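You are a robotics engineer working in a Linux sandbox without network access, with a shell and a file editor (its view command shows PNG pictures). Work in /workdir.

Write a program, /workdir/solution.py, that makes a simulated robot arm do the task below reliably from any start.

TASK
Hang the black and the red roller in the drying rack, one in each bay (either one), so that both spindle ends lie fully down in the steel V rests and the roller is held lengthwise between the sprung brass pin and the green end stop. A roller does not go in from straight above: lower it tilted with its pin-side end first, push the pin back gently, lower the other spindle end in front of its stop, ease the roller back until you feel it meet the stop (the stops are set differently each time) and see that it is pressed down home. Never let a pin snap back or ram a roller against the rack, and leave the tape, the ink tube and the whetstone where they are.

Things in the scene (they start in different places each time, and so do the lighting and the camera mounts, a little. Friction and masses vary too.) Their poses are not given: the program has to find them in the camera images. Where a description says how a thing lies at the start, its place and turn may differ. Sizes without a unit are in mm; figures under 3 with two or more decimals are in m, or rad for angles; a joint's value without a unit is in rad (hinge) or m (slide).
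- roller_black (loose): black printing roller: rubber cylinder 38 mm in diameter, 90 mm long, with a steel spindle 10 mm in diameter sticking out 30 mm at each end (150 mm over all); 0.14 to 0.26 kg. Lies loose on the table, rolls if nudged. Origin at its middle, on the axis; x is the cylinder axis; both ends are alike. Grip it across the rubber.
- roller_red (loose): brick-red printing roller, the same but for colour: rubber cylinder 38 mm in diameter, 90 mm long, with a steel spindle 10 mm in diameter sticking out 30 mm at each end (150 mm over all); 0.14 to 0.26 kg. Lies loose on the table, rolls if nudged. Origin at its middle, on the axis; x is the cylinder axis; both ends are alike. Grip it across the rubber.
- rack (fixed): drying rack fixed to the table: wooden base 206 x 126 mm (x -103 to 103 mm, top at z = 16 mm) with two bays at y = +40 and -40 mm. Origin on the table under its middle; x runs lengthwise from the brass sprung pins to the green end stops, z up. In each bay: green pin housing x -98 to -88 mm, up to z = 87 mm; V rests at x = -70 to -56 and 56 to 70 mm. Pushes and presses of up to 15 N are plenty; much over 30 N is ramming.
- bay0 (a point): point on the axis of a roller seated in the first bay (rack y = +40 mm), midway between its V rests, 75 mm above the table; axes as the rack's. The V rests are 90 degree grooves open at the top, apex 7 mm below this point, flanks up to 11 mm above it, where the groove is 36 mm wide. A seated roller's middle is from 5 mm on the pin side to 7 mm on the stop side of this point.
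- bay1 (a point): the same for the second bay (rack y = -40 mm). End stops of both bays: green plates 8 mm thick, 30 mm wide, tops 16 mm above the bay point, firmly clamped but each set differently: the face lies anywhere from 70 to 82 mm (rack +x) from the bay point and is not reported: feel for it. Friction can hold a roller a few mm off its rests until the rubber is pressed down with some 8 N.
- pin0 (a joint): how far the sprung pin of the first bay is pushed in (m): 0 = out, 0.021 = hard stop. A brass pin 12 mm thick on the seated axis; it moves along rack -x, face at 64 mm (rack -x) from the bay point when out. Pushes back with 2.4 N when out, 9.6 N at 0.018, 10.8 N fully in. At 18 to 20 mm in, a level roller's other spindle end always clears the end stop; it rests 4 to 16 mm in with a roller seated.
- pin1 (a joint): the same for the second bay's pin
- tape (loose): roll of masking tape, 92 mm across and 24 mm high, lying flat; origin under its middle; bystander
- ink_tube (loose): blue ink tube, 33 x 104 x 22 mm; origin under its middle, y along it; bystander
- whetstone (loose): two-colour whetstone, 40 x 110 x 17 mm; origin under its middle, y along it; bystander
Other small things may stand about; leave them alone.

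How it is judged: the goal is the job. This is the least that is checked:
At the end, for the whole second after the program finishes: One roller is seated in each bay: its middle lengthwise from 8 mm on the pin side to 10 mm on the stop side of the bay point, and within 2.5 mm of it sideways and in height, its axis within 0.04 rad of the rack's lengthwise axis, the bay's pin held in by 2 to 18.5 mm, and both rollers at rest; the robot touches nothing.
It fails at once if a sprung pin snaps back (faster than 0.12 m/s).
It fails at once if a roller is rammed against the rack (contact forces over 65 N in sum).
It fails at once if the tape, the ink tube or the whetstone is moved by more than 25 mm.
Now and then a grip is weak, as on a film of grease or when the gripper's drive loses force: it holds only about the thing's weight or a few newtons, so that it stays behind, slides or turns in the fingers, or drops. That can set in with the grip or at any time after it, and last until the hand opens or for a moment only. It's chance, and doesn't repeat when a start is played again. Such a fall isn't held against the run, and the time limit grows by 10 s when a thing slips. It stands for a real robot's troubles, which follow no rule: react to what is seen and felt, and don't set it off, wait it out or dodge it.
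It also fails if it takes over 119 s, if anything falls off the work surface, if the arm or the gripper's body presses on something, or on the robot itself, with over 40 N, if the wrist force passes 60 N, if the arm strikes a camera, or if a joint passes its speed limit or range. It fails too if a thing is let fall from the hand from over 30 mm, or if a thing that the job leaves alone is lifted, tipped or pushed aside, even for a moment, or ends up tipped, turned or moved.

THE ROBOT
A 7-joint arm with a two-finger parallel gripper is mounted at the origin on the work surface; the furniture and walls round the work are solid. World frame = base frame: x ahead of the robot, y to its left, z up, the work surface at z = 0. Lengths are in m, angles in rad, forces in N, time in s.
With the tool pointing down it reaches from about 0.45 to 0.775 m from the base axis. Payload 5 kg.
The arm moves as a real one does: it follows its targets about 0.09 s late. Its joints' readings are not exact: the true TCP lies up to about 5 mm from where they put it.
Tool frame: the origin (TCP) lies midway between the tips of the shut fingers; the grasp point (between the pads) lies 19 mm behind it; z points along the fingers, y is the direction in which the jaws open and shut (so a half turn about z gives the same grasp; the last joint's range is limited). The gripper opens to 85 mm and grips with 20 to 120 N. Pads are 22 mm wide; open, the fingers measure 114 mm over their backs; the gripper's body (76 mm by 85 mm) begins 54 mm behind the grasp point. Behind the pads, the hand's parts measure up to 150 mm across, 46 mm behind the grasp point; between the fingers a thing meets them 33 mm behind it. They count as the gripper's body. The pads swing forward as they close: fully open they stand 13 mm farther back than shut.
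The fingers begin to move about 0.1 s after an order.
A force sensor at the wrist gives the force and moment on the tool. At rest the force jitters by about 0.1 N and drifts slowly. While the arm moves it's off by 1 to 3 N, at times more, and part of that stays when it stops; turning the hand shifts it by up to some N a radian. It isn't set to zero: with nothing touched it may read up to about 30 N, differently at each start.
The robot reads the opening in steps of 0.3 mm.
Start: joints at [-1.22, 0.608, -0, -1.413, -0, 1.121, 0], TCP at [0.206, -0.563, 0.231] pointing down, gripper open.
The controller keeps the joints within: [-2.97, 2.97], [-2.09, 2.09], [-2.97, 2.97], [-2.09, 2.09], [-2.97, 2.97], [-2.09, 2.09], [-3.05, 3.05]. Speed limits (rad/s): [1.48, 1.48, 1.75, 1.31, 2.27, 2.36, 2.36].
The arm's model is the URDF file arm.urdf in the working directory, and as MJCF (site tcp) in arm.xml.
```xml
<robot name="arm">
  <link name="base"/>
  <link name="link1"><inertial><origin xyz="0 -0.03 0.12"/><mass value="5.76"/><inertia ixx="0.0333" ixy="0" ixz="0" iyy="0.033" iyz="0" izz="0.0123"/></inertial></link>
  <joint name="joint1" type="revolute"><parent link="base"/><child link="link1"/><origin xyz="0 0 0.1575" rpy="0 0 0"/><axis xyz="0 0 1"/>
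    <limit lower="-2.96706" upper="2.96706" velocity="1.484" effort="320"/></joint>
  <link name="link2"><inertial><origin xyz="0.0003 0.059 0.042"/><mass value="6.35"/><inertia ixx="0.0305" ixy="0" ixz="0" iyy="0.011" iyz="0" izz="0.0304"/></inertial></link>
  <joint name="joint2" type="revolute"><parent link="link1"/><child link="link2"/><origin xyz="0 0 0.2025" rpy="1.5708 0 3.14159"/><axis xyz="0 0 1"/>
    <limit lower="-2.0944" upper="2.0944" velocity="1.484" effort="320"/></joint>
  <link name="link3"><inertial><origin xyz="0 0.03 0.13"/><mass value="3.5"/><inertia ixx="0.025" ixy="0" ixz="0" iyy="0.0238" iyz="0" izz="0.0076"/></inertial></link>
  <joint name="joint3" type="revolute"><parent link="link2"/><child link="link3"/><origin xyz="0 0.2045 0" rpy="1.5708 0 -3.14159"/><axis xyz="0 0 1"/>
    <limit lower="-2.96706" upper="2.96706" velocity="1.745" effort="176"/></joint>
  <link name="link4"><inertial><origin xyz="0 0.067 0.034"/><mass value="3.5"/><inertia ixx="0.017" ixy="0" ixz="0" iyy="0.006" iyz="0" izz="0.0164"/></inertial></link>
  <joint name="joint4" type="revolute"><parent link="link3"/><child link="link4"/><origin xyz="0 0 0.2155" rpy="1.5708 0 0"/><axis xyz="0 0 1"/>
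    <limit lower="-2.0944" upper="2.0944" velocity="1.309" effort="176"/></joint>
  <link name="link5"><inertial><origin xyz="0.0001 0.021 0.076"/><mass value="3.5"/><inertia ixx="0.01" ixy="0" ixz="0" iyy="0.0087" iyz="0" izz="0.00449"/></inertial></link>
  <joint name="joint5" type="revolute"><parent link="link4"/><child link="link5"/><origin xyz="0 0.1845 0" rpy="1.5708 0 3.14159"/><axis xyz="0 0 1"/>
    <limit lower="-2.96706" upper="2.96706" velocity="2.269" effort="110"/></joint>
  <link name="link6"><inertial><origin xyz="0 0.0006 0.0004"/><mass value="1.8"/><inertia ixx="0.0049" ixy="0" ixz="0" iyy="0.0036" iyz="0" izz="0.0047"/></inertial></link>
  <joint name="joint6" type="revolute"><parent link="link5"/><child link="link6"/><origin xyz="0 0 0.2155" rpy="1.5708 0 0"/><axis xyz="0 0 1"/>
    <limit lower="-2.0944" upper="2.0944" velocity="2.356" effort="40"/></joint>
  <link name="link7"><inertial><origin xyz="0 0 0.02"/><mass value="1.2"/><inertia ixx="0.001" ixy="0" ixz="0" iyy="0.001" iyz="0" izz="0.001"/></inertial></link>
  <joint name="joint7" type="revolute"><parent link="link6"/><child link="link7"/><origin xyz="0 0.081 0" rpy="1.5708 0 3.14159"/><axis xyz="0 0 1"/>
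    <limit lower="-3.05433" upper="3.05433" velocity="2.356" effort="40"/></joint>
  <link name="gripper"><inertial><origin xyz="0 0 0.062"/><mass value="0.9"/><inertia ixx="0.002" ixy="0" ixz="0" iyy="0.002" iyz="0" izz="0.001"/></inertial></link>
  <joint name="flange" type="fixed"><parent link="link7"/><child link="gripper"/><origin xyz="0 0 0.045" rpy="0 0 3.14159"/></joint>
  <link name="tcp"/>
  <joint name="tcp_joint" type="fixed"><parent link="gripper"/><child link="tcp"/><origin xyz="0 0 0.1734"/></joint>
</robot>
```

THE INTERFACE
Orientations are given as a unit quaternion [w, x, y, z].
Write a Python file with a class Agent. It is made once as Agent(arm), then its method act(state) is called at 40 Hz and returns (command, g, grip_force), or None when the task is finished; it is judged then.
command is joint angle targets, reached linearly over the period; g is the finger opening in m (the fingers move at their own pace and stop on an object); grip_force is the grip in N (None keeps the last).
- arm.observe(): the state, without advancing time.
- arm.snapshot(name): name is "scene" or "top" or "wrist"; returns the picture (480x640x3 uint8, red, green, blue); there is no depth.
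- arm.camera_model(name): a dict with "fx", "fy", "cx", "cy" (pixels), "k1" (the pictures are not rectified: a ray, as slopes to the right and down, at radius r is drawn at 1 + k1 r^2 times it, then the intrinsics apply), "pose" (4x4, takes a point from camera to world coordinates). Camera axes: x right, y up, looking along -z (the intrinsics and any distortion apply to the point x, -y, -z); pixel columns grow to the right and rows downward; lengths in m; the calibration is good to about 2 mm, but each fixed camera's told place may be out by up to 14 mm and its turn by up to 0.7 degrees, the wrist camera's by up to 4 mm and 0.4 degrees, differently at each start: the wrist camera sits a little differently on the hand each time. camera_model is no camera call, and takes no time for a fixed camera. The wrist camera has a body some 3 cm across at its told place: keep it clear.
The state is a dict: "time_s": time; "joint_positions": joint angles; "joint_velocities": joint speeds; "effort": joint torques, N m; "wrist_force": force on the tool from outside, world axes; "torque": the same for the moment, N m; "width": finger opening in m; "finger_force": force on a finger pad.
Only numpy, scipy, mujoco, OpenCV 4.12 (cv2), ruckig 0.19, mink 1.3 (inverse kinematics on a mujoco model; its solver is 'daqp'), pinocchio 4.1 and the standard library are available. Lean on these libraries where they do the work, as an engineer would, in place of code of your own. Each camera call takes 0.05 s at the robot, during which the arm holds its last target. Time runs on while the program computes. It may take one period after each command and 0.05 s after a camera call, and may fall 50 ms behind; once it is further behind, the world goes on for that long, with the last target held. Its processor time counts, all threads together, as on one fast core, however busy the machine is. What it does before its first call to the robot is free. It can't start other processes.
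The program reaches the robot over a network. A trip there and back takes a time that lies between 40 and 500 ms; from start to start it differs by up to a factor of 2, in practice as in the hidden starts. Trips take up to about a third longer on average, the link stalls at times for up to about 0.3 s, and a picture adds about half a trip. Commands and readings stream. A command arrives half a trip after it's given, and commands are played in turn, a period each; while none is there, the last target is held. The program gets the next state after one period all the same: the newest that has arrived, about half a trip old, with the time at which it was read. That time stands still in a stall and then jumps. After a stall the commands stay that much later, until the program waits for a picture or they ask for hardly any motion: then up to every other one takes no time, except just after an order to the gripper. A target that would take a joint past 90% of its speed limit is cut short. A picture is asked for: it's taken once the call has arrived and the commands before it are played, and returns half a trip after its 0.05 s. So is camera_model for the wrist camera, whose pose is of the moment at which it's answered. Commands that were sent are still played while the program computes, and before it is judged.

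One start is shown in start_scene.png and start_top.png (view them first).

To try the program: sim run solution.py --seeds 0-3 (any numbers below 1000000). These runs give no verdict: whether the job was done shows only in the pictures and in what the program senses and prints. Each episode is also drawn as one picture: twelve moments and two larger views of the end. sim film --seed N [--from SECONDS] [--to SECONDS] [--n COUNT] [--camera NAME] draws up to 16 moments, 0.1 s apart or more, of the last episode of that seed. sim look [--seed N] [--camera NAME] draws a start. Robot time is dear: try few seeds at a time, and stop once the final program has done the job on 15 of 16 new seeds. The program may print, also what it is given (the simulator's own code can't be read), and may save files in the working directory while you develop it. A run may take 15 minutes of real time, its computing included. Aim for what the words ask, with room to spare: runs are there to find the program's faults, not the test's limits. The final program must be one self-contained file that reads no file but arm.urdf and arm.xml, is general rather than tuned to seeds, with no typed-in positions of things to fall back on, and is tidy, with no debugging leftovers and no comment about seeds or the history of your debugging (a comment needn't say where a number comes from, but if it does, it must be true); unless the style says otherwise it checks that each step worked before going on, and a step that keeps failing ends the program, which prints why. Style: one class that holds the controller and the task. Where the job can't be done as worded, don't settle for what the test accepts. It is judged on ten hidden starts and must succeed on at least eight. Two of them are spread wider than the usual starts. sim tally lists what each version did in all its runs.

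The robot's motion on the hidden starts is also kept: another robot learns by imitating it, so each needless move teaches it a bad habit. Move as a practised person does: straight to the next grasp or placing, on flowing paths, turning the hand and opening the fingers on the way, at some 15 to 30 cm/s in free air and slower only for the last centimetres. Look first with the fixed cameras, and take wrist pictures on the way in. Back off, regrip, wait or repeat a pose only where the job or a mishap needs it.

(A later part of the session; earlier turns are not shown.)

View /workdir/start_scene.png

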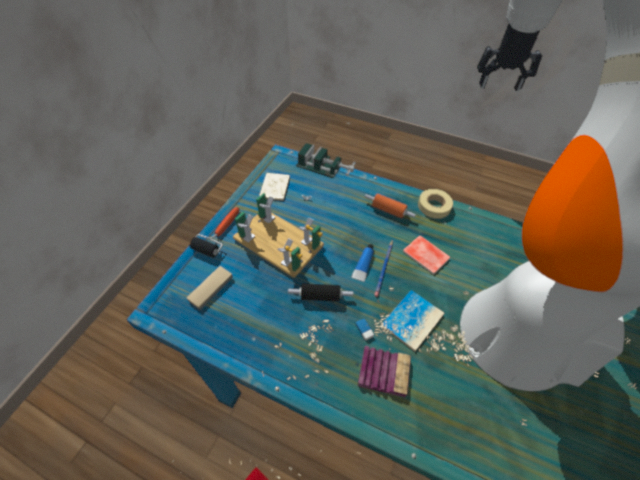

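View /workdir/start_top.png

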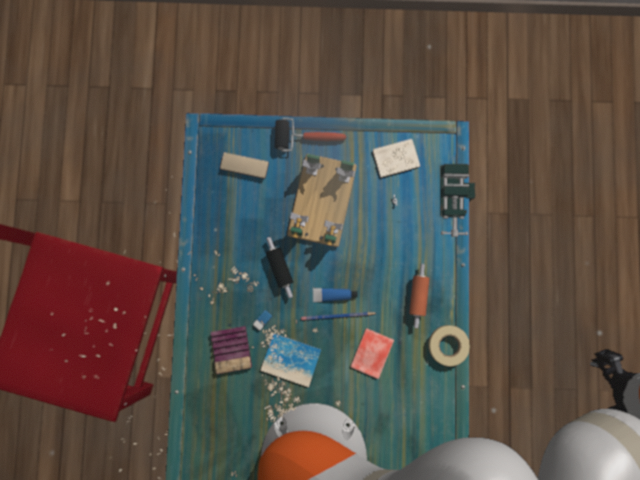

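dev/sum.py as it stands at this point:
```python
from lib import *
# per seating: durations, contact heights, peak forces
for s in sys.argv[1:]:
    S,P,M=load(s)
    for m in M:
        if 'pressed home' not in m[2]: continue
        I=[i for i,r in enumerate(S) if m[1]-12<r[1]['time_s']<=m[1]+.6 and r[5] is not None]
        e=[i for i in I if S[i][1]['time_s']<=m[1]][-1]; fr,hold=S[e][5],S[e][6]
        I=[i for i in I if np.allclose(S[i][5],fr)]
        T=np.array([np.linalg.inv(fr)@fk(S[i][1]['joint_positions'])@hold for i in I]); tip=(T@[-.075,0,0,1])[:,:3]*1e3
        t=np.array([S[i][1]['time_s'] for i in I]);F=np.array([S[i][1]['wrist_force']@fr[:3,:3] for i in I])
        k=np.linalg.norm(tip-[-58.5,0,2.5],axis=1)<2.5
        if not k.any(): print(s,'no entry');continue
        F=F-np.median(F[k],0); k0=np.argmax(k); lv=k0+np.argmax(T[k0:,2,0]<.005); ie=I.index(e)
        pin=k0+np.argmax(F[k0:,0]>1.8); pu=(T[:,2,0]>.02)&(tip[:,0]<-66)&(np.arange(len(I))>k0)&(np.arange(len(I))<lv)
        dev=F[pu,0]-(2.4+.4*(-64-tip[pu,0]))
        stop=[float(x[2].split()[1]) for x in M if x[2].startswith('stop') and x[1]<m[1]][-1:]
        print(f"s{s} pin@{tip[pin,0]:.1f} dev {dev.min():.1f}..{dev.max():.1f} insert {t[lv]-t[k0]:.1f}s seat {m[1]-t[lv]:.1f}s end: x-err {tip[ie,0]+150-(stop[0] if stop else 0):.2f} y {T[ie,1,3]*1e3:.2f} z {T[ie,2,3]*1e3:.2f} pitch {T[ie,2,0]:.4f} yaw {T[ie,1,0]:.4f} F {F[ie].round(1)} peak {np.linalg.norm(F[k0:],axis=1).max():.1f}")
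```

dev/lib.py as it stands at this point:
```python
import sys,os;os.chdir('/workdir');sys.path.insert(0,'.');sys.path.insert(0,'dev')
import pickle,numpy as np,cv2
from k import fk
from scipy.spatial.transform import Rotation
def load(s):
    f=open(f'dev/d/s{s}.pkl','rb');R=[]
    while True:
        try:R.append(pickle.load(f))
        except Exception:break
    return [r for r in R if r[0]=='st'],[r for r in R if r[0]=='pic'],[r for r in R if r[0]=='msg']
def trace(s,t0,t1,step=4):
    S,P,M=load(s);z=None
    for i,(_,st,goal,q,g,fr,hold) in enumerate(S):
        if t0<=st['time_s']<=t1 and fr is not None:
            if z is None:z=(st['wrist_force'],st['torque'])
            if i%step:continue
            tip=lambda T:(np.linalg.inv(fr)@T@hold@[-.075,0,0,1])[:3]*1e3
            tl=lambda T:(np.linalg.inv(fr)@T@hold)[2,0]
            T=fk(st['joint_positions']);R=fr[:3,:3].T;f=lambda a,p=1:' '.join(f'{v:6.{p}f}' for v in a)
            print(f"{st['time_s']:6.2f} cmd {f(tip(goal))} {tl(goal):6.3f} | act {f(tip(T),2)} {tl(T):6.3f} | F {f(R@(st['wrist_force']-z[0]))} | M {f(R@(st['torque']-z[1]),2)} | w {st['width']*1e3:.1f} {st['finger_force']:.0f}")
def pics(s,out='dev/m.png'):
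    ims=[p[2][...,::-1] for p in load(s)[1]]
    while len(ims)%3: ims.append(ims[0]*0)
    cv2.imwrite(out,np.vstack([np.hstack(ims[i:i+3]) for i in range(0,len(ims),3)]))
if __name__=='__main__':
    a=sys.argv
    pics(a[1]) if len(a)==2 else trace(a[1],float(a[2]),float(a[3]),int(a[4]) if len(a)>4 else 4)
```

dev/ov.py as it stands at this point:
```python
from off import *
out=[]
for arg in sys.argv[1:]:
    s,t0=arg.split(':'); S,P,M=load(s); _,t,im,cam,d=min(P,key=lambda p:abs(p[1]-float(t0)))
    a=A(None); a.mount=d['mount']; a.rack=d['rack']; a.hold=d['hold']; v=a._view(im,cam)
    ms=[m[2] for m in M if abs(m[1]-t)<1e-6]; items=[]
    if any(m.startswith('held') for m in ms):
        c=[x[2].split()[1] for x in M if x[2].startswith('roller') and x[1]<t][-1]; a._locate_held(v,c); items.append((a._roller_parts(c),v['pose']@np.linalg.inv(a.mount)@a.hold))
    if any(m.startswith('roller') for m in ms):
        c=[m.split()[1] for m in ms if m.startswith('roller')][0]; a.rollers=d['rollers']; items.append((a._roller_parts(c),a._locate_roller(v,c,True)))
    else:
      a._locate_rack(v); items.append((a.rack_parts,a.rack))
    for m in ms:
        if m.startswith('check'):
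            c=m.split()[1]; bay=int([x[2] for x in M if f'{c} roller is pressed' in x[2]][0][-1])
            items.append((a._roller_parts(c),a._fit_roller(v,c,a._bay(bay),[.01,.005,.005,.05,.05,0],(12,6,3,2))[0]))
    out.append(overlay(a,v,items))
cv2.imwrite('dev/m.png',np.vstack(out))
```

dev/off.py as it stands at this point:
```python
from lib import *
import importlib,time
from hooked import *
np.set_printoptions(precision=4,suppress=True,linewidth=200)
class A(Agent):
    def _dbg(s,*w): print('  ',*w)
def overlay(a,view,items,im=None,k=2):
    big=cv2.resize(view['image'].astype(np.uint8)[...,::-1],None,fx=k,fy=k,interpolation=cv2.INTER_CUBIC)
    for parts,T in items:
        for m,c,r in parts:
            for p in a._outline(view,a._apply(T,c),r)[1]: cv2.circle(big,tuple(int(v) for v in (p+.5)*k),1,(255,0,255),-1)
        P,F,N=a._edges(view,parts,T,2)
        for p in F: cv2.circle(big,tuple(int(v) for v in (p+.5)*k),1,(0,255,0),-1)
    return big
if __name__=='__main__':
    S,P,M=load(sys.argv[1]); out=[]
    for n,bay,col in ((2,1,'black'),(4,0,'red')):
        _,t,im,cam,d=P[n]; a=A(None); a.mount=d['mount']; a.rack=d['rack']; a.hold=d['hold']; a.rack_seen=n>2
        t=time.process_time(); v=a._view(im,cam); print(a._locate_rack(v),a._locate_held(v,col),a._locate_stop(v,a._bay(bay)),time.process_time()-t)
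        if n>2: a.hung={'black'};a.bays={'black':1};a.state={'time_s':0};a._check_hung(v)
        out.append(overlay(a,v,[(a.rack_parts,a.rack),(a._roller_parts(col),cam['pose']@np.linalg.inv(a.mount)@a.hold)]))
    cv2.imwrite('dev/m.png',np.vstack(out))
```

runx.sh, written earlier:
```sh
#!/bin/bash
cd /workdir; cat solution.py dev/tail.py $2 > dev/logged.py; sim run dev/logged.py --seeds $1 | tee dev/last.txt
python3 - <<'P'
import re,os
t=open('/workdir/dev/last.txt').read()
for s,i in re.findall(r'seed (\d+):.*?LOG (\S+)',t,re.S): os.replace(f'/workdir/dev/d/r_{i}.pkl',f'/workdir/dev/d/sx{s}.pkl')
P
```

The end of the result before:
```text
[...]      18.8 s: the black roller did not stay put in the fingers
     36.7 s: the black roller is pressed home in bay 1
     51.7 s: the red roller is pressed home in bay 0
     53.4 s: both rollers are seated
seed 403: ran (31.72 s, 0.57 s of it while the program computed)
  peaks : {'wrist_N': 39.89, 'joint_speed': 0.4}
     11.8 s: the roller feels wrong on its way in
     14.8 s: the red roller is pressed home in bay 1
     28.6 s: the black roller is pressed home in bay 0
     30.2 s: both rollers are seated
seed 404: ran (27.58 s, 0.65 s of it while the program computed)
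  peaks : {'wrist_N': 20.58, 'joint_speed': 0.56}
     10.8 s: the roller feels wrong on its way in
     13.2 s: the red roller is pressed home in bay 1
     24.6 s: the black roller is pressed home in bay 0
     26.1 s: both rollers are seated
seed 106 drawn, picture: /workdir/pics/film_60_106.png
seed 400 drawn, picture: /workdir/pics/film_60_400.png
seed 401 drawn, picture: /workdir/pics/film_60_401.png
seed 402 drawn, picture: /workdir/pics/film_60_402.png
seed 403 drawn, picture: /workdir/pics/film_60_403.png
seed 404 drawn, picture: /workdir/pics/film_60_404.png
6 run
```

```bash
cd /workdir && cat > dev/x4.py <<'P'

_B2=Agent
class Agent(_B2):
    def _hang(s,c,disturbed):
        yield from super()._hang(c,disturbed)
        raise RuntimeError('dev stop')
P
dev/runx.sh 402-404 dev/x4.py | cut -c1-190 | grep -v -e LOG -e printed -e grasp; python3 dev/sum.py x402 x403 x404
```

```text
seed 402: ran (7.89 s, 0.08 s of it while the program computed)
  peaks (forces smoothed over 0.04 s; joint_speed as a share of its limit): {'wrist_N': 16.87, 'joint_speed': 0.4}
      3.5 s: roller black [ 0.4708 -0.1541  0.0145] 105 [ 0.456 -0.14   0.019]
      6.1 s: the black roller did not stay put in the fingers
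      6.3 s: giving up: dev stop
seed 403: ran (7.41 s, 0.14 s of it while the program computed)
  peaks (forces smoothed over 0.04 s; joint_speed as a share of its limit): {'wrist_N': 14.39, 'joint_speed': 0.35}
      3.0 s: roller red [ 0.4255 -0.2714  0.0181] 108 [ 0.432 -0.28   0.019]
      5.6 s: the red roller did not stay put in the fingers
      5.8 s: giving up: dev stop
seed 404: ran (16.39 s, 0.39 s of it while the program computed)
  peaks (forces smoothed over 0.04 s; joint_speed as a share of its limit): {'wrist_N': 15.43, 'joint_speed': 0.56}
      3.2 s: roller red [ 0.4473 -0.1648  0.0191] 112 [ 0.44  -0.148  0.019]
      6.6 s: held [-0.5035 -3.3561 -1.3144] [-0.0052  0.0025] 73 free [-0.5638 -3.2914 -1.957 ] [-0.0081  0.0274] 75
      6.6 s: rack [614.5946 -36.2295  -2.4002] [-0.0069  0.002   0.0207] 229 was [613.1796 -41.0568   0.    ] 0.003
      6.6 s: stop 79.1535 27 [(70.0, 0), (74.2, 5), (79.1, 25), (79.2, 27), (79.1, 25)]
      8.1 s: the roller feels wrong on its way in
      8.9 s: refit [([-0.0004, -0.003, 0.0098], 91), ([-0.0004, -0.003, 0.0093], 91), ([-0.0004, -0.003, 0.0111], 88)]
     13.0 s: surplus -0.1457 2.0137
     14.7 s: seated [-7.7367  1.389  14.2875  0.0467  0.0774] [-0.2859  0.5541 -0.9057  0.1479  1.5808] 1.37 5.4141
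     14.7 s: the red roller is pressed home in bay 1
     14.9 s: giving up: dev stop
seed 402 drawn, picture: /workdir/pics/film_63_402.png
seed 403 drawn, picture: /workdir/pics/film_63_403.png
seed 404 drawn, picture: /workdir/pics/film_63_404.png
3 run
sx404 pin@-58.0 dev -1.0..2.8 insert 4.8s seat 1.8s end: x-err -0.30 y 0.56 z 1.69 pitch 0.0007 yaw 0.0014 F [-1.9  0.3 14.4] peak 14.9
```

```bash
cd /workdir && python3 - <<'P'
import sys,re;sys.path.insert(0,'dev')
from lib import *
rows=[]
for s in [*map(str,range(12,30)),'x30','x31','x32','102','x106','108','x404']:
    S,P,M=load(s);first=None
    for m in M:
        if m[2].startswith('held') and first is None: first=[float(x) for x in re.findall(r'-?\d+\.?\d*(?:e-?\d+)?',m[2])]
        if 'pressed home' in m[2]:
            r=[r for r in S if r[1]['time_s']<=m[1]][-1];T=np.linalg.inv(r[5])@fk(r[1]['joint_positions'])@r[6]
            h=[x for x in M if x[2].startswith('held') and x[1]<m[1]][-1]
            if m[1]-h[1]>12: continue
            n=[float(x) for x in re.findall(r'-?\d+\.?\d*(?:e-?\d+)?',h[2])]
            rk=[float(x) for x in re.findall(r'-?\d+\.?\d*(?:e-?\d+)?',[x for x in M if x[2].startswith('rack') and x[1]<m[1]][-1][2])]
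            rows.append((int(m[2][-1]),first[1],s,m[2].split()[1],round(T[1,3]*1e3,2),round(T[2,3]*1e3,2),'heldz',round(n[2],1),n[5],'rack z',round(rk[2],1),'roll',rk[3],rk[6]))
for r in sorted(rows):print(*r)
P
python3 dev/ov.py x404:6.6
```

View /workdir/dev/m.png

```text
0 -2.9043 x31 red -0.11 -0.01 heldz -2.8 86.0 rack z -0.4 roll -0.0106 275.0
0 -2.4914 27 red -0.08 0.25 heldz -2.9 91.0 rack z -2.1 roll -0.0105 291.0
0 -2.1223 13 red 0.07 -0.41 heldz -1.6 94.0 rack z 0.8 roll -0.0125 257.0
0 -0.9092 14 black -0.18 -0.2 heldz -1.4 95.0 rack z -0.5 roll 0.0 229.0
0 -0.6156 18 black 0.04 -0.47 heldz -7.2 98.0 rack z 1.5 roll -0.0079 318.0
0 -0.3519 22 black -0.07 0.26 heldz -1.8 100.0 rack z -2.4 roll -0.0042 295.0
0 -0.3463 23 red -0.11 -0.39 heldz -1.0 104.0 rack z 2.4 roll -0.007 322.0
0 -0.3002 29 red 0.06 -0.47 heldz -1.5 100.0 rack z 0.6 roll -0.0049 290.0
0 -0.1929 x30 black -0.06 -0.54 heldz -3.5 99.0 rack z -3.0 roll -0.0 337.0
0 -0.1899 20 black -0.1 -0.41 heldz -1.6 98.0 rack z 0.0 roll -0.0035 254.0
0 -0.0376 21 black -0.1 0.4 heldz -0.6 97.0 rack z 0.3 roll -0.0092 303.0
0 0.2429 12 red -0.0 -0.41 heldz -1.3 95.0 rack z 1.0 roll -0.0059 271.0
0 0.371 108 red -0.03 -0.31 heldz -3.7 104.0 rack z -3.3 roll -0.0064 255.0
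0 0.4832 x32 black -0.1 0.22 heldz -1.7 104.0 rack z 0.3 roll -0.0036 277.0
0 0.5422 102 red -0.07 -0.64 heldz -4.6 91.0 rack z -4.6 roll -0.0087 285.0
0 0.6436 16 red -0.07 -0.19 heldz -1.4 85.0 rack z 1.0 roll -0.0067 246.0
0 0.7593 17 black -0.1 0.03 heldz -1.1 99.0 rack z 1.5 roll -0.0077 291.0
0 0.8916 26 black -0.07 -0.44 heldz -2.2 83.0 rack z -0.4 roll -0.0035 326.0
0 1.8434 28 red -0.04 -1.25 heldz -3.6 94.0 rack z -2.1 roll -0.0047 285.0
0 2.2068 19 black -0.08 -0.73 heldz -2.5 92.0 rack z -0.9 roll -0.0076 314.0
0 2.7521 25 red 0.05 -1.22 heldz -2.8 103.0 rack z -0.8 roll 0.0007 290.0
0 3.2041 24 red -0.09 -1.11 heldz -3.6 87.0 rack z -2.6 roll -0.0015 283.0
0 3.7748 15 black -0.09 -0.05 heldz -0.2 97.0 rack z 0.9 roll 0.0021 256.0
1 -3.3561 x404 red 0.56 1.69 heldz -1.3 73.0 rack z -2.4 roll -0.0069 229.0
1 -2.9043 x31 black 0.66 1.52 heldz -1.4 70.0 rack z -3.0 roll -0.0085 281.0
1 -2.4914 27 black 0.39 1.53 heldz -1.9 80.0 rack z -4.6 roll -0.0061 306.0
1 -2.1223 13 black 0.41 1.51 heldz -0.5 68.0 rack z -1.2 roll -0.0036 272.0
1 -0.9092 14 red -0.11 0.08 heldz -2.3 92.0 rack z -1.3 roll -0.0022 277.0
1 -0.6156 18 red 0.05 0.44 heldz -0.7 80.0 rack z 0.3 roll -0.0031 291.0
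1 -0.4456 x106 red -0.16 -0.15 heldz -2.2 92.0 rack z -0.7 roll 0.0002 210.0
1 -0.3519 22 red -0.04 0.21 heldz -5.3 75.0 rack z -3.7 roll -0.0024 262.0
1 -0.3463 23 black -0.07 0.55 heldz -0.7 90.0 rack z 0.4 roll -0.0057 245.0
1 -0.3002 29 black -0.04 -0.28 heldz -1.3 71.0 rack z -0.1 roll -0.0012 257.0
1 -0.1929 x30 red -0.1 -0.47 heldz -3.9 91.0 rack z -3.4 roll 0.0021 173.0
1 -0.1899 20 red 0.02 0.37 heldz -1.5 94.0 rack z -0.7 roll 0.0012 252.0
1 -0.0376 21 red -0.1 0.83 heldz -2.2 91.0 rack z -2.1 roll -0.0056 261.0
1 0.2429 12 black -0.14 0.17 heldz -0.9 93.0 rack z 0.4 roll 0.0007 215.0
1 0.371 108 black 0.3 1.27 heldz -2.4 53.0 rack z -4.5 roll -0.0033 243.0
1 0.4832 x32 red -0.18 0.3 heldz -1.8 91.0 rack z -0.5 roll 0.0007 250.0
1 0.5422 102 black -0.18 0.66 heldz -4.2 84.0 rack z -6.3 roll -0.0059 269.0
1 0.6436 16 black 0.19 1.06 heldz -1.0 77.0 rack z -0.7 roll -0.0035 243.0
1 0.7593 17 red -0.16 0.39 heldz -1.8 89.0 rack z -0.1 roll -0.0051 250.0
1 0.8916 26 red -0.03 -0.0 heldz -2.2 95.0 rack z -1.3 roll 0.0002 270.0
1 1.8434 28 black -0.1 0.34 heldz -3.8 85.0 rack z -3.9 roll -0.0054 258.0
1 2.2068 19 red 0.01 0.58 heldz -2.3 89.0 rack z -2.4 roll -0.0025 265.0
1 2.7521 25 black -0.07 -0.34 heldz -2.4 92.0 rack z -1.4 roll 0.0015 279.0
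1 3.2041 24 black -0.15 0.58 heldz -3.3 88.0 rack z -3.3 roll 0.0009 258.0
1 3.7748 15 red -0.0 0.94 heldz -0.8 102.0 rack z -0.1 roll 0.0008 238.0
   held [-0.5035 -3.3561 -1.3144] [-0.0052  0.0025] 73 free [-0.5638 -3.2914 -1.957 ] [-0.0081  0.0274] 75
   rack [614.5946 -36.2295  -2.4002] [-0.0069  0.002   0.0207] 229 was [613.1796 -41.0568   0.    ] 0.0030481518242928313
```

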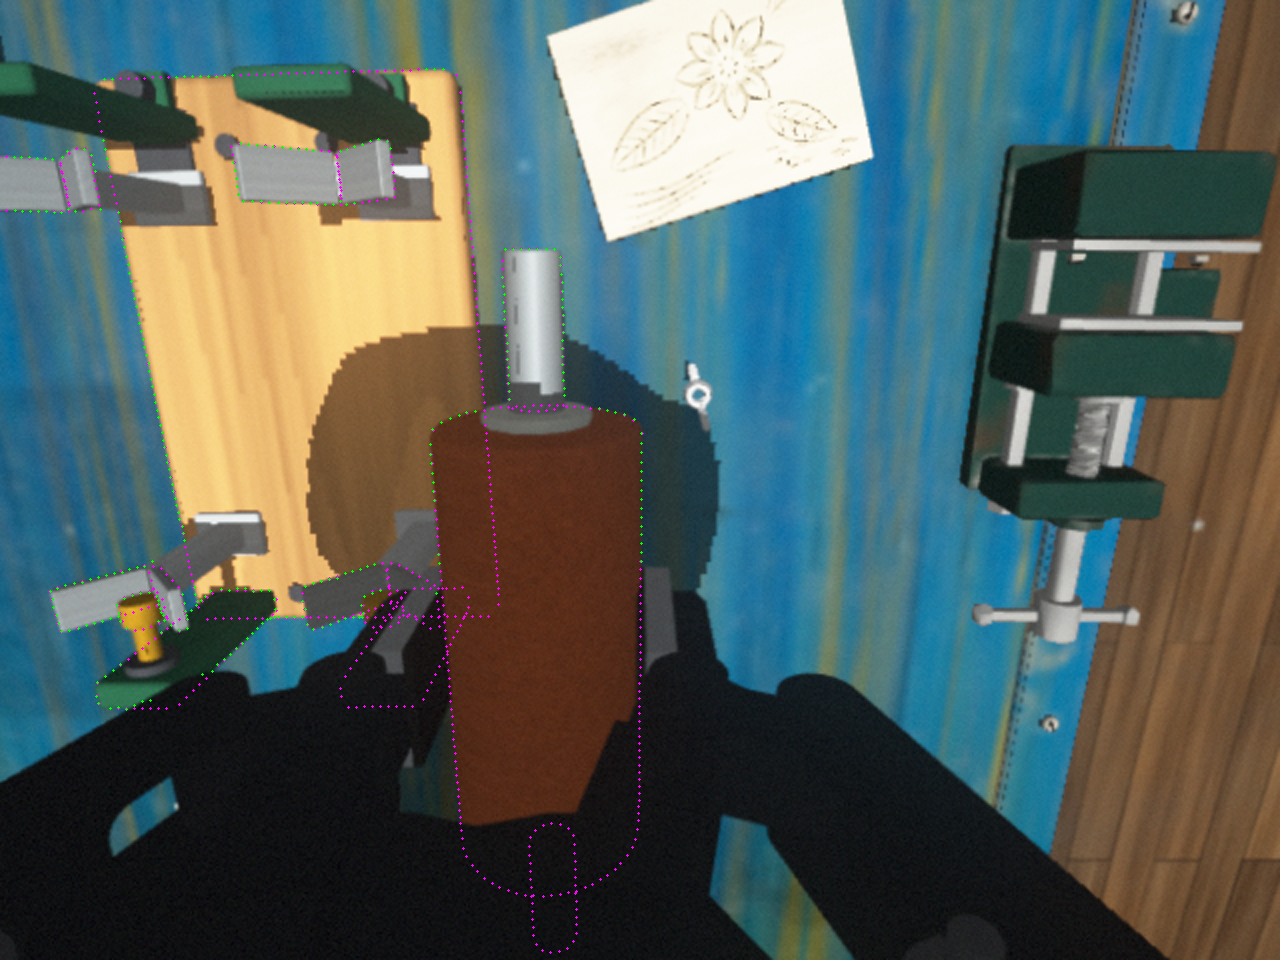

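```bash
cd /workdir && sed -i "s/        raise RuntimeError('dev stop')/        if s.hung: raise RuntimeError('dev stop')/" dev/x4.py; dev/runx.sh 402-403 dev/x4.py | cut -c1-190 | grep -v -e LOG -e printed -e grasp; python3 dev/sum.py x402 x403
```

```text
seed 402: ran (38.63 s, 0.88 s of it while the program computed)
  peaks (forces smoothed over 0.04 s; joint_speed as a share of its limit): {'wrist_N': 17.49, 'joint_speed': 0.45}
      3.6 s: roller black [ 0.4707 -0.1541  0.0145] 107 [ 0.456 -0.14   0.019]
      8.0 s: held [-1.1423 -0.4254 -3.3667] [ 0.0051 -0.0009] 65 free [-1.183  -0.2233 -3.0562] [-0.005   0.0633] 76
      8.0 s: the black roller did not stay put in the fingers
     14.0 s: roller black [ 0.4699 -0.1545  0.0162] 93 [ 0.4707 -0.1541  0.0229]
     14.0 s: anywhere [ 0.4699 -0.1545  0.0176] [0.2601 0.9656 0.    ] 106.95
     18.9 s: held [-1.7851 -0.4252 -4.3403] [ 0.0043 -0.0014] 66 free [-1.7402 -0.0868 -3.9386] [-0.0124  0.1029] 76
     18.9 s: the black roller did not stay put in the fingers
     24.9 s: roller black [ 0.47   -0.1539  0.0165] 94 [ 0.4707 -0.1541  0.0228]
     24.9 s: anywhere [ 0.47   -0.1539  0.0177] [0.2618 0.9651 0.    ] 108.1
     29.7 s: held [-1.7315 -0.4426 -4.4385] [ 0.0047 -0.0021] 67 free [-1.6834 -0.1397 -3.9044] [-0.0117  0.1013] 76
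     29.7 s: rack [582.2721  33.1255  -5.3814] [-0.0026  0.0007 -0.0839] 263 was [584.8404  33.5964   0.    ] -0.0941
     29.7 s: stop 74.5897 21 [(70.0, 0), (74.6, 21), (74.6, 21), (79.0, 0), (82.0, 0)]
     34.2 s: surplus 0.9979 1.4183
     36.9 s: seated [-7.1024  0.3989 13.9032  0.0694  0.0099] [ 0.3317 -0.1678 -2.086  -0.6091  1.0635] 1.0 9.9989
     36.9 s: the black roller is pressed home in bay 1
     37.1 s: giving up: dev stop
seed 403: ran (15.13 s, 0.19 s of it while the program computed)
  peaks (forces smoothed over 0.04 s; joint_speed as a share of its limit): {'wrist_N': 14.45, 'joint_speed': 0.4}
      3.0 s: roller red [ 0.4254 -0.2714  0.0181] 108 [ 0.432 -0.28   0.019]
      7.5 s: held [-1.0223 -2.534  -1.9642] [0.0001 0.0009] 81 free [-1.0278 -2.4987 -1.98  ] [-0.0012  0.0077] 77
      7.5 s: rack [599.7768  11.0749  -3.1947] [-0.0046  0.0024  0.1745] 279 was [593.3624  12.0486   0.    ] 0.1646
      7.5 s: stop 78.8668 27 [(70.0, 0), (74.3, 4), (78.9, 26), (78.9, 27), (78.9, 27)]
     11.9 s: surplus 0.8481 1.7874
     13.4 s: seated [-10.5256  -0.3449  12.0588   0.0667   0.0176] [ 0.9795 -0.0912 -0.734   0.1126  0.782 ] 1.0 3.861
     13.4 s: the red roller is pressed home in bay 1
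     13.6 s: giving up: dev stop
seed 402 drawn, picture: /workdir/pics/film_65_402.png
seed 403 drawn, picture: /workdir/pics/film_65_403.png
2 run
sx402 pin@-63.0 dev -1.7..1.2 insert 2.8s seat 2.9s end: x-err 0.32 y -0.12 z 0.56 pitch 0.0015 yaw 0.0011 F [-0.5  0.2 14.7] peak 18.4
sx403 pin@-62.8 dev -0.8..1.3 insert 2.5s seat 1.8s end: x-err 0.53 y -0.15 z 1.69 pitch -0.0006 yaw 0.0003 F [-5.4 -0.1 12.2] peak 14.6
```

```bash
cd /workdir && cat > dev/ev.py <<'P'
from off import *
import re
def cases():
    if os.path.exists('dev/cases.pkl'): return pickle.load(open('dev/cases.pkl','rb'))
    C=[]
    for s in [*map(str,range(12,30)),'x30','x31','x32','102','x106','108','x402','x403']:
        S,P,M=load(s);n=0
        for m in M:
            if 'pressed home' in m[2]:
                h=[x for x in M if x[2].startswith('held') and x[1]<m[1]][-1]; n+=1
                if m[1]-h[1]>12 or (s,n) in (('22',1),('18',1),('108',3),('13',3),('13',4)): continue
                r=[r for r in S if r[1]['time_s']<=m[1]][-1]; _,t,im,cam,d=min(P,key=lambda p:abs(p[1]-h[1]))
                C.append(dict(s=s,bay=int(m[2][-1]),c=m[2].split()[1],im=im,cam=cam,d=d,seen=n>1,T=fk(r[1]['joint_positions'])))
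    pickle.dump(C,open('dev/cases.pkl','wb'));return C
class Q(Agent):
    def _dbg(s,*w): s.w[w[0]]=w
def run(cls,verbose=False):
    a=cls(None);R=[]
    for k in cases():
        a.w={};a.seen_turn=0;d=k['d'];a.mount=d['mount'].copy();a.rack=d['rack'];a.hold=d['hold'];a.rack_seen=k['seen'];v=a._view(k['im'],k['cam'])
        ok=a._locate_held(v,k['c'])
        if not ok: a._locate_held(v,k['c'])
        a._locate_rack(v);e=a._relative(a._bay(k['bay']),k['T']@a.hold)
        R.append((k['bay'],e[1,3]*1e3,e[2,3]*1e3,a.w['held'][6][1],a.w['held'][1][1],a.w['held'][1][2],a.w['held'][3],a.w['rack'][3]))
        if verbose and (abs(R[-1][2])>1 or abs(R[-1][3])>.025): print(k['s'],k['c'],np.round(R[-1],3))
    R=np.array(R)
    print(cls.__name__,*[f"bay{b} z {R[R[:,0]==b,2].mean():.2f}±{R[R[:,0]==b,2].std():.2f} [{R[R[:,0]==b,2].min():.2f},{R[R[:,0]==b,2].max():.2f}] y±{R[R[:,0]==b,1].std():.2f} |" for b in (0,1)],f"turn {R[:,3].mean():.3f}±{R[:,3].std():.3f} max {abs(R[:,3]).max():.3f}")
if __name__=='__main__':
    run(Q,True)
    out=[]
    for k in cases():
        if k['s'] in ('x402','x403','27') and k['bay']==1:
            a=Q(None);a.w={};d=k['d'];a.mount=d['mount'].copy();a.rack=d['rack'];a.hold=d['hold'];v=a._view(k['im'],k['cam']);a._locate_held(v,k['c']) or a._locate_held(v,k['c']);a._locate_rack(v)
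            out.append(overlay(a,v,[(a.rack_parts,a.rack),(a._roller_parts(k['c']),v['pose']@np.linalg.inv(a.mount)@a.hold)],k=3)[60:1380,:1100])
    cv2.imwrite('dev/m.png',np.hstack(out[:2]));cv2.imwrite('dev/t.png',out[2])
P
python3 dev/ev.py
```

View /workdir/dev/m.png

```text
13 black [  1.      0.53    1.313   0.009  -2.121  -0.424  80.    298.   ]
18 black [  0.      0.045  -0.476  -0.037   0.135  -7.178  98.    315.   ]
24 red [  0.     -0.088  -1.127   0.     -0.072  -3.636  89.    283.   ]
25 red [  0.      0.056  -1.227  -0.004  -0.164  -2.793 102.    291.   ]
27 black [  1.      0.373   1.424   0.009  -2.491  -1.93   80.    306.   ]
28 red [  0.     -0.036  -1.261  -0.003  -0.098  -3.622  94.    285.   ]
x31 black [  1.      0.598   1.549   0.006  -2.902  -1.439  71.    282.   ]
x402 black [  1.     -0.118   0.563   0.101  -0.443  -4.438  67.    263.   ]
x403 red [  1.     -0.147   1.693   0.008  -2.534  -1.964  81.    279.   ]
Q bay0 z -0.38±0.44 [-1.26,0.37] y±0.05 | bay1 z 0.53±0.55 [-0.35,1.69] y±0.23 | turn 0.001±0.018 max 0.101
```

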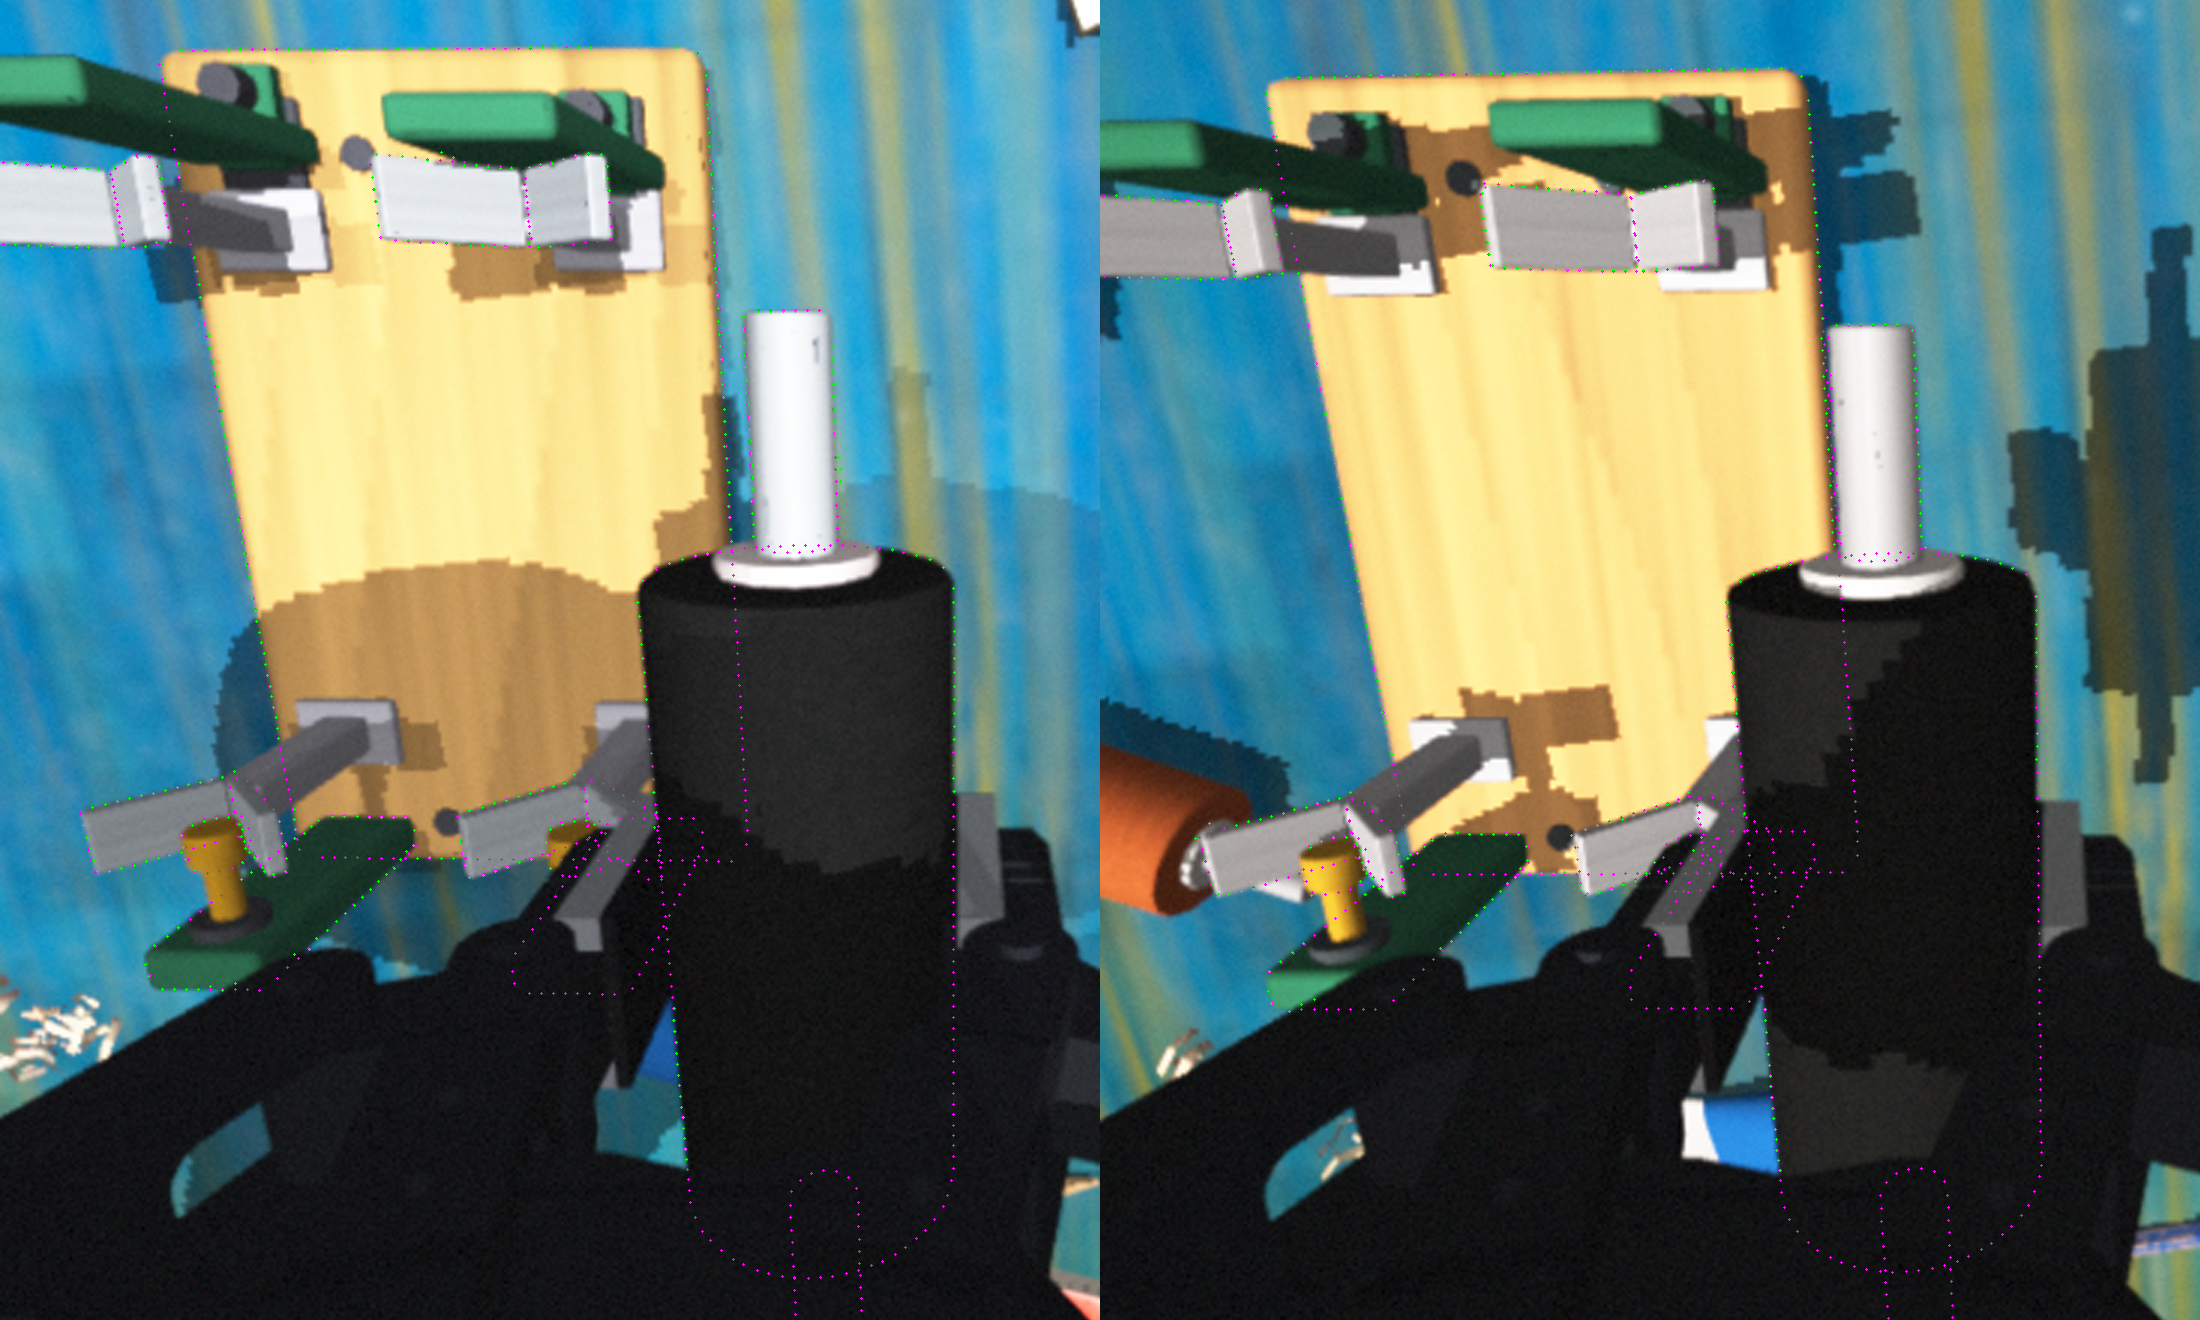

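```bash
cd /workdir && cat > dev/ev2.py <<'P'
from ev import *
print(cases()[0]['d']['mount'].round(3), np.std([k['d']['mount'][:3,3] for k in cases()],0))
def variant(name,f=0,prior=.005,occ=False,near=False):
    class V(Q):
        def _locate_rack(s,view):
            guess=s.rack; tool=view['pose']@np.linalg.inv(s.mount); c=s._project(view,(tool@s.hold)[:3,3])
            if not s.rack_seen: guess,_=s._fit(view,s.rack_parts[:1],guess,[.02,.02,0,.1,0,0],(28,14))
            guess,_=s._fit(view,s.rack_parts,guess,[.01,.01,0,.05,0,0],(8,))
            def keep(p):
                px=s._project(view,s._apply(guess,p)); return ~((abs(px[:,0]-c[0])<75)&(px[:,1]>190)) if occ else np.ones(len(p),bool)
            rack,n=s._fit(view,s.rack_parts,guess,[.01,.01,.005,.05,prior,prior],(8,4,2,2),keep)
            w=np.cross(rack[:3,2],[0,0,1])*f; P=s._pose((tool@s.hold)[:3,3]); R=np.eye(4); R[:3,:3]=Rotation.from_rotvec(w).as_matrix()
            s.rack=P@R@np.linalg.inv(P)@rack; s.w['rack']=(0,0,0,n)
    V.__name__=name; run(V)
variant('base');variant('level',1);variant('prior.001',prior=.001);variant('prior.02',prior=.02);variant('occ',occ=True);variant('occ level',1,occ=True);variant('prior.02 level',1,prior=.02)
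P
python3 dev/ev2.py
```

```text
[[ 0.     0.959  0.285  0.073]
 [ 1.     0.    -0.     0.021]
 [-0.     0.285 -0.959 -0.142]
 [ 0.     0.     0.     1.   ]] [0.     0.0012 0.    ]
base bay0 z -0.38±0.44 [-1.26,0.37] y±0.05 | bay1 z 0.53±0.55 [-0.35,1.69] y±0.23 | turn 0.001±0.018 max 0.101
level bay0 z -0.10±0.53 [-1.26,0.92] y±0.30 | bay1 z 0.27±0.44 [-0.49,1.32] y±0.25 | turn 0.001±0.018 max 0.101
prior.001 bay0 z -0.44±0.44 [-1.24,0.30] y±0.06 | bay1 z 0.65±0.66 [-0.45,1.95] y±0.25 | turn 0.001±0.018 max 0.101
prior.02 bay0 z -0.38±0.44 [-1.26,0.37] y±0.05 | bay1 z 0.52±0.54 [-0.34,1.66] y±0.23 | turn 0.001±0.018 max 0.101
occ bay0 z -0.37±0.45 [-1.22,0.38] y±0.05 | bay1 z 0.55±0.55 [-0.30,1.72] y±0.23 | turn 0.001±0.018 max 0.101
occ level bay0 z -0.09±0.54 [-1.22,0.93] y±0.29 | bay1 z 0.29±0.44 [-0.45,1.34] y±0.25 | turn 0.001±0.018 max 0.101
prior.02 level bay0 z -0.09±0.53 [-1.25,0.93] y±0.31 | bay1 z 0.25±0.43 [-0.50,1.26] y±0.26 | turn 0.001±0.018 max 0.101
```

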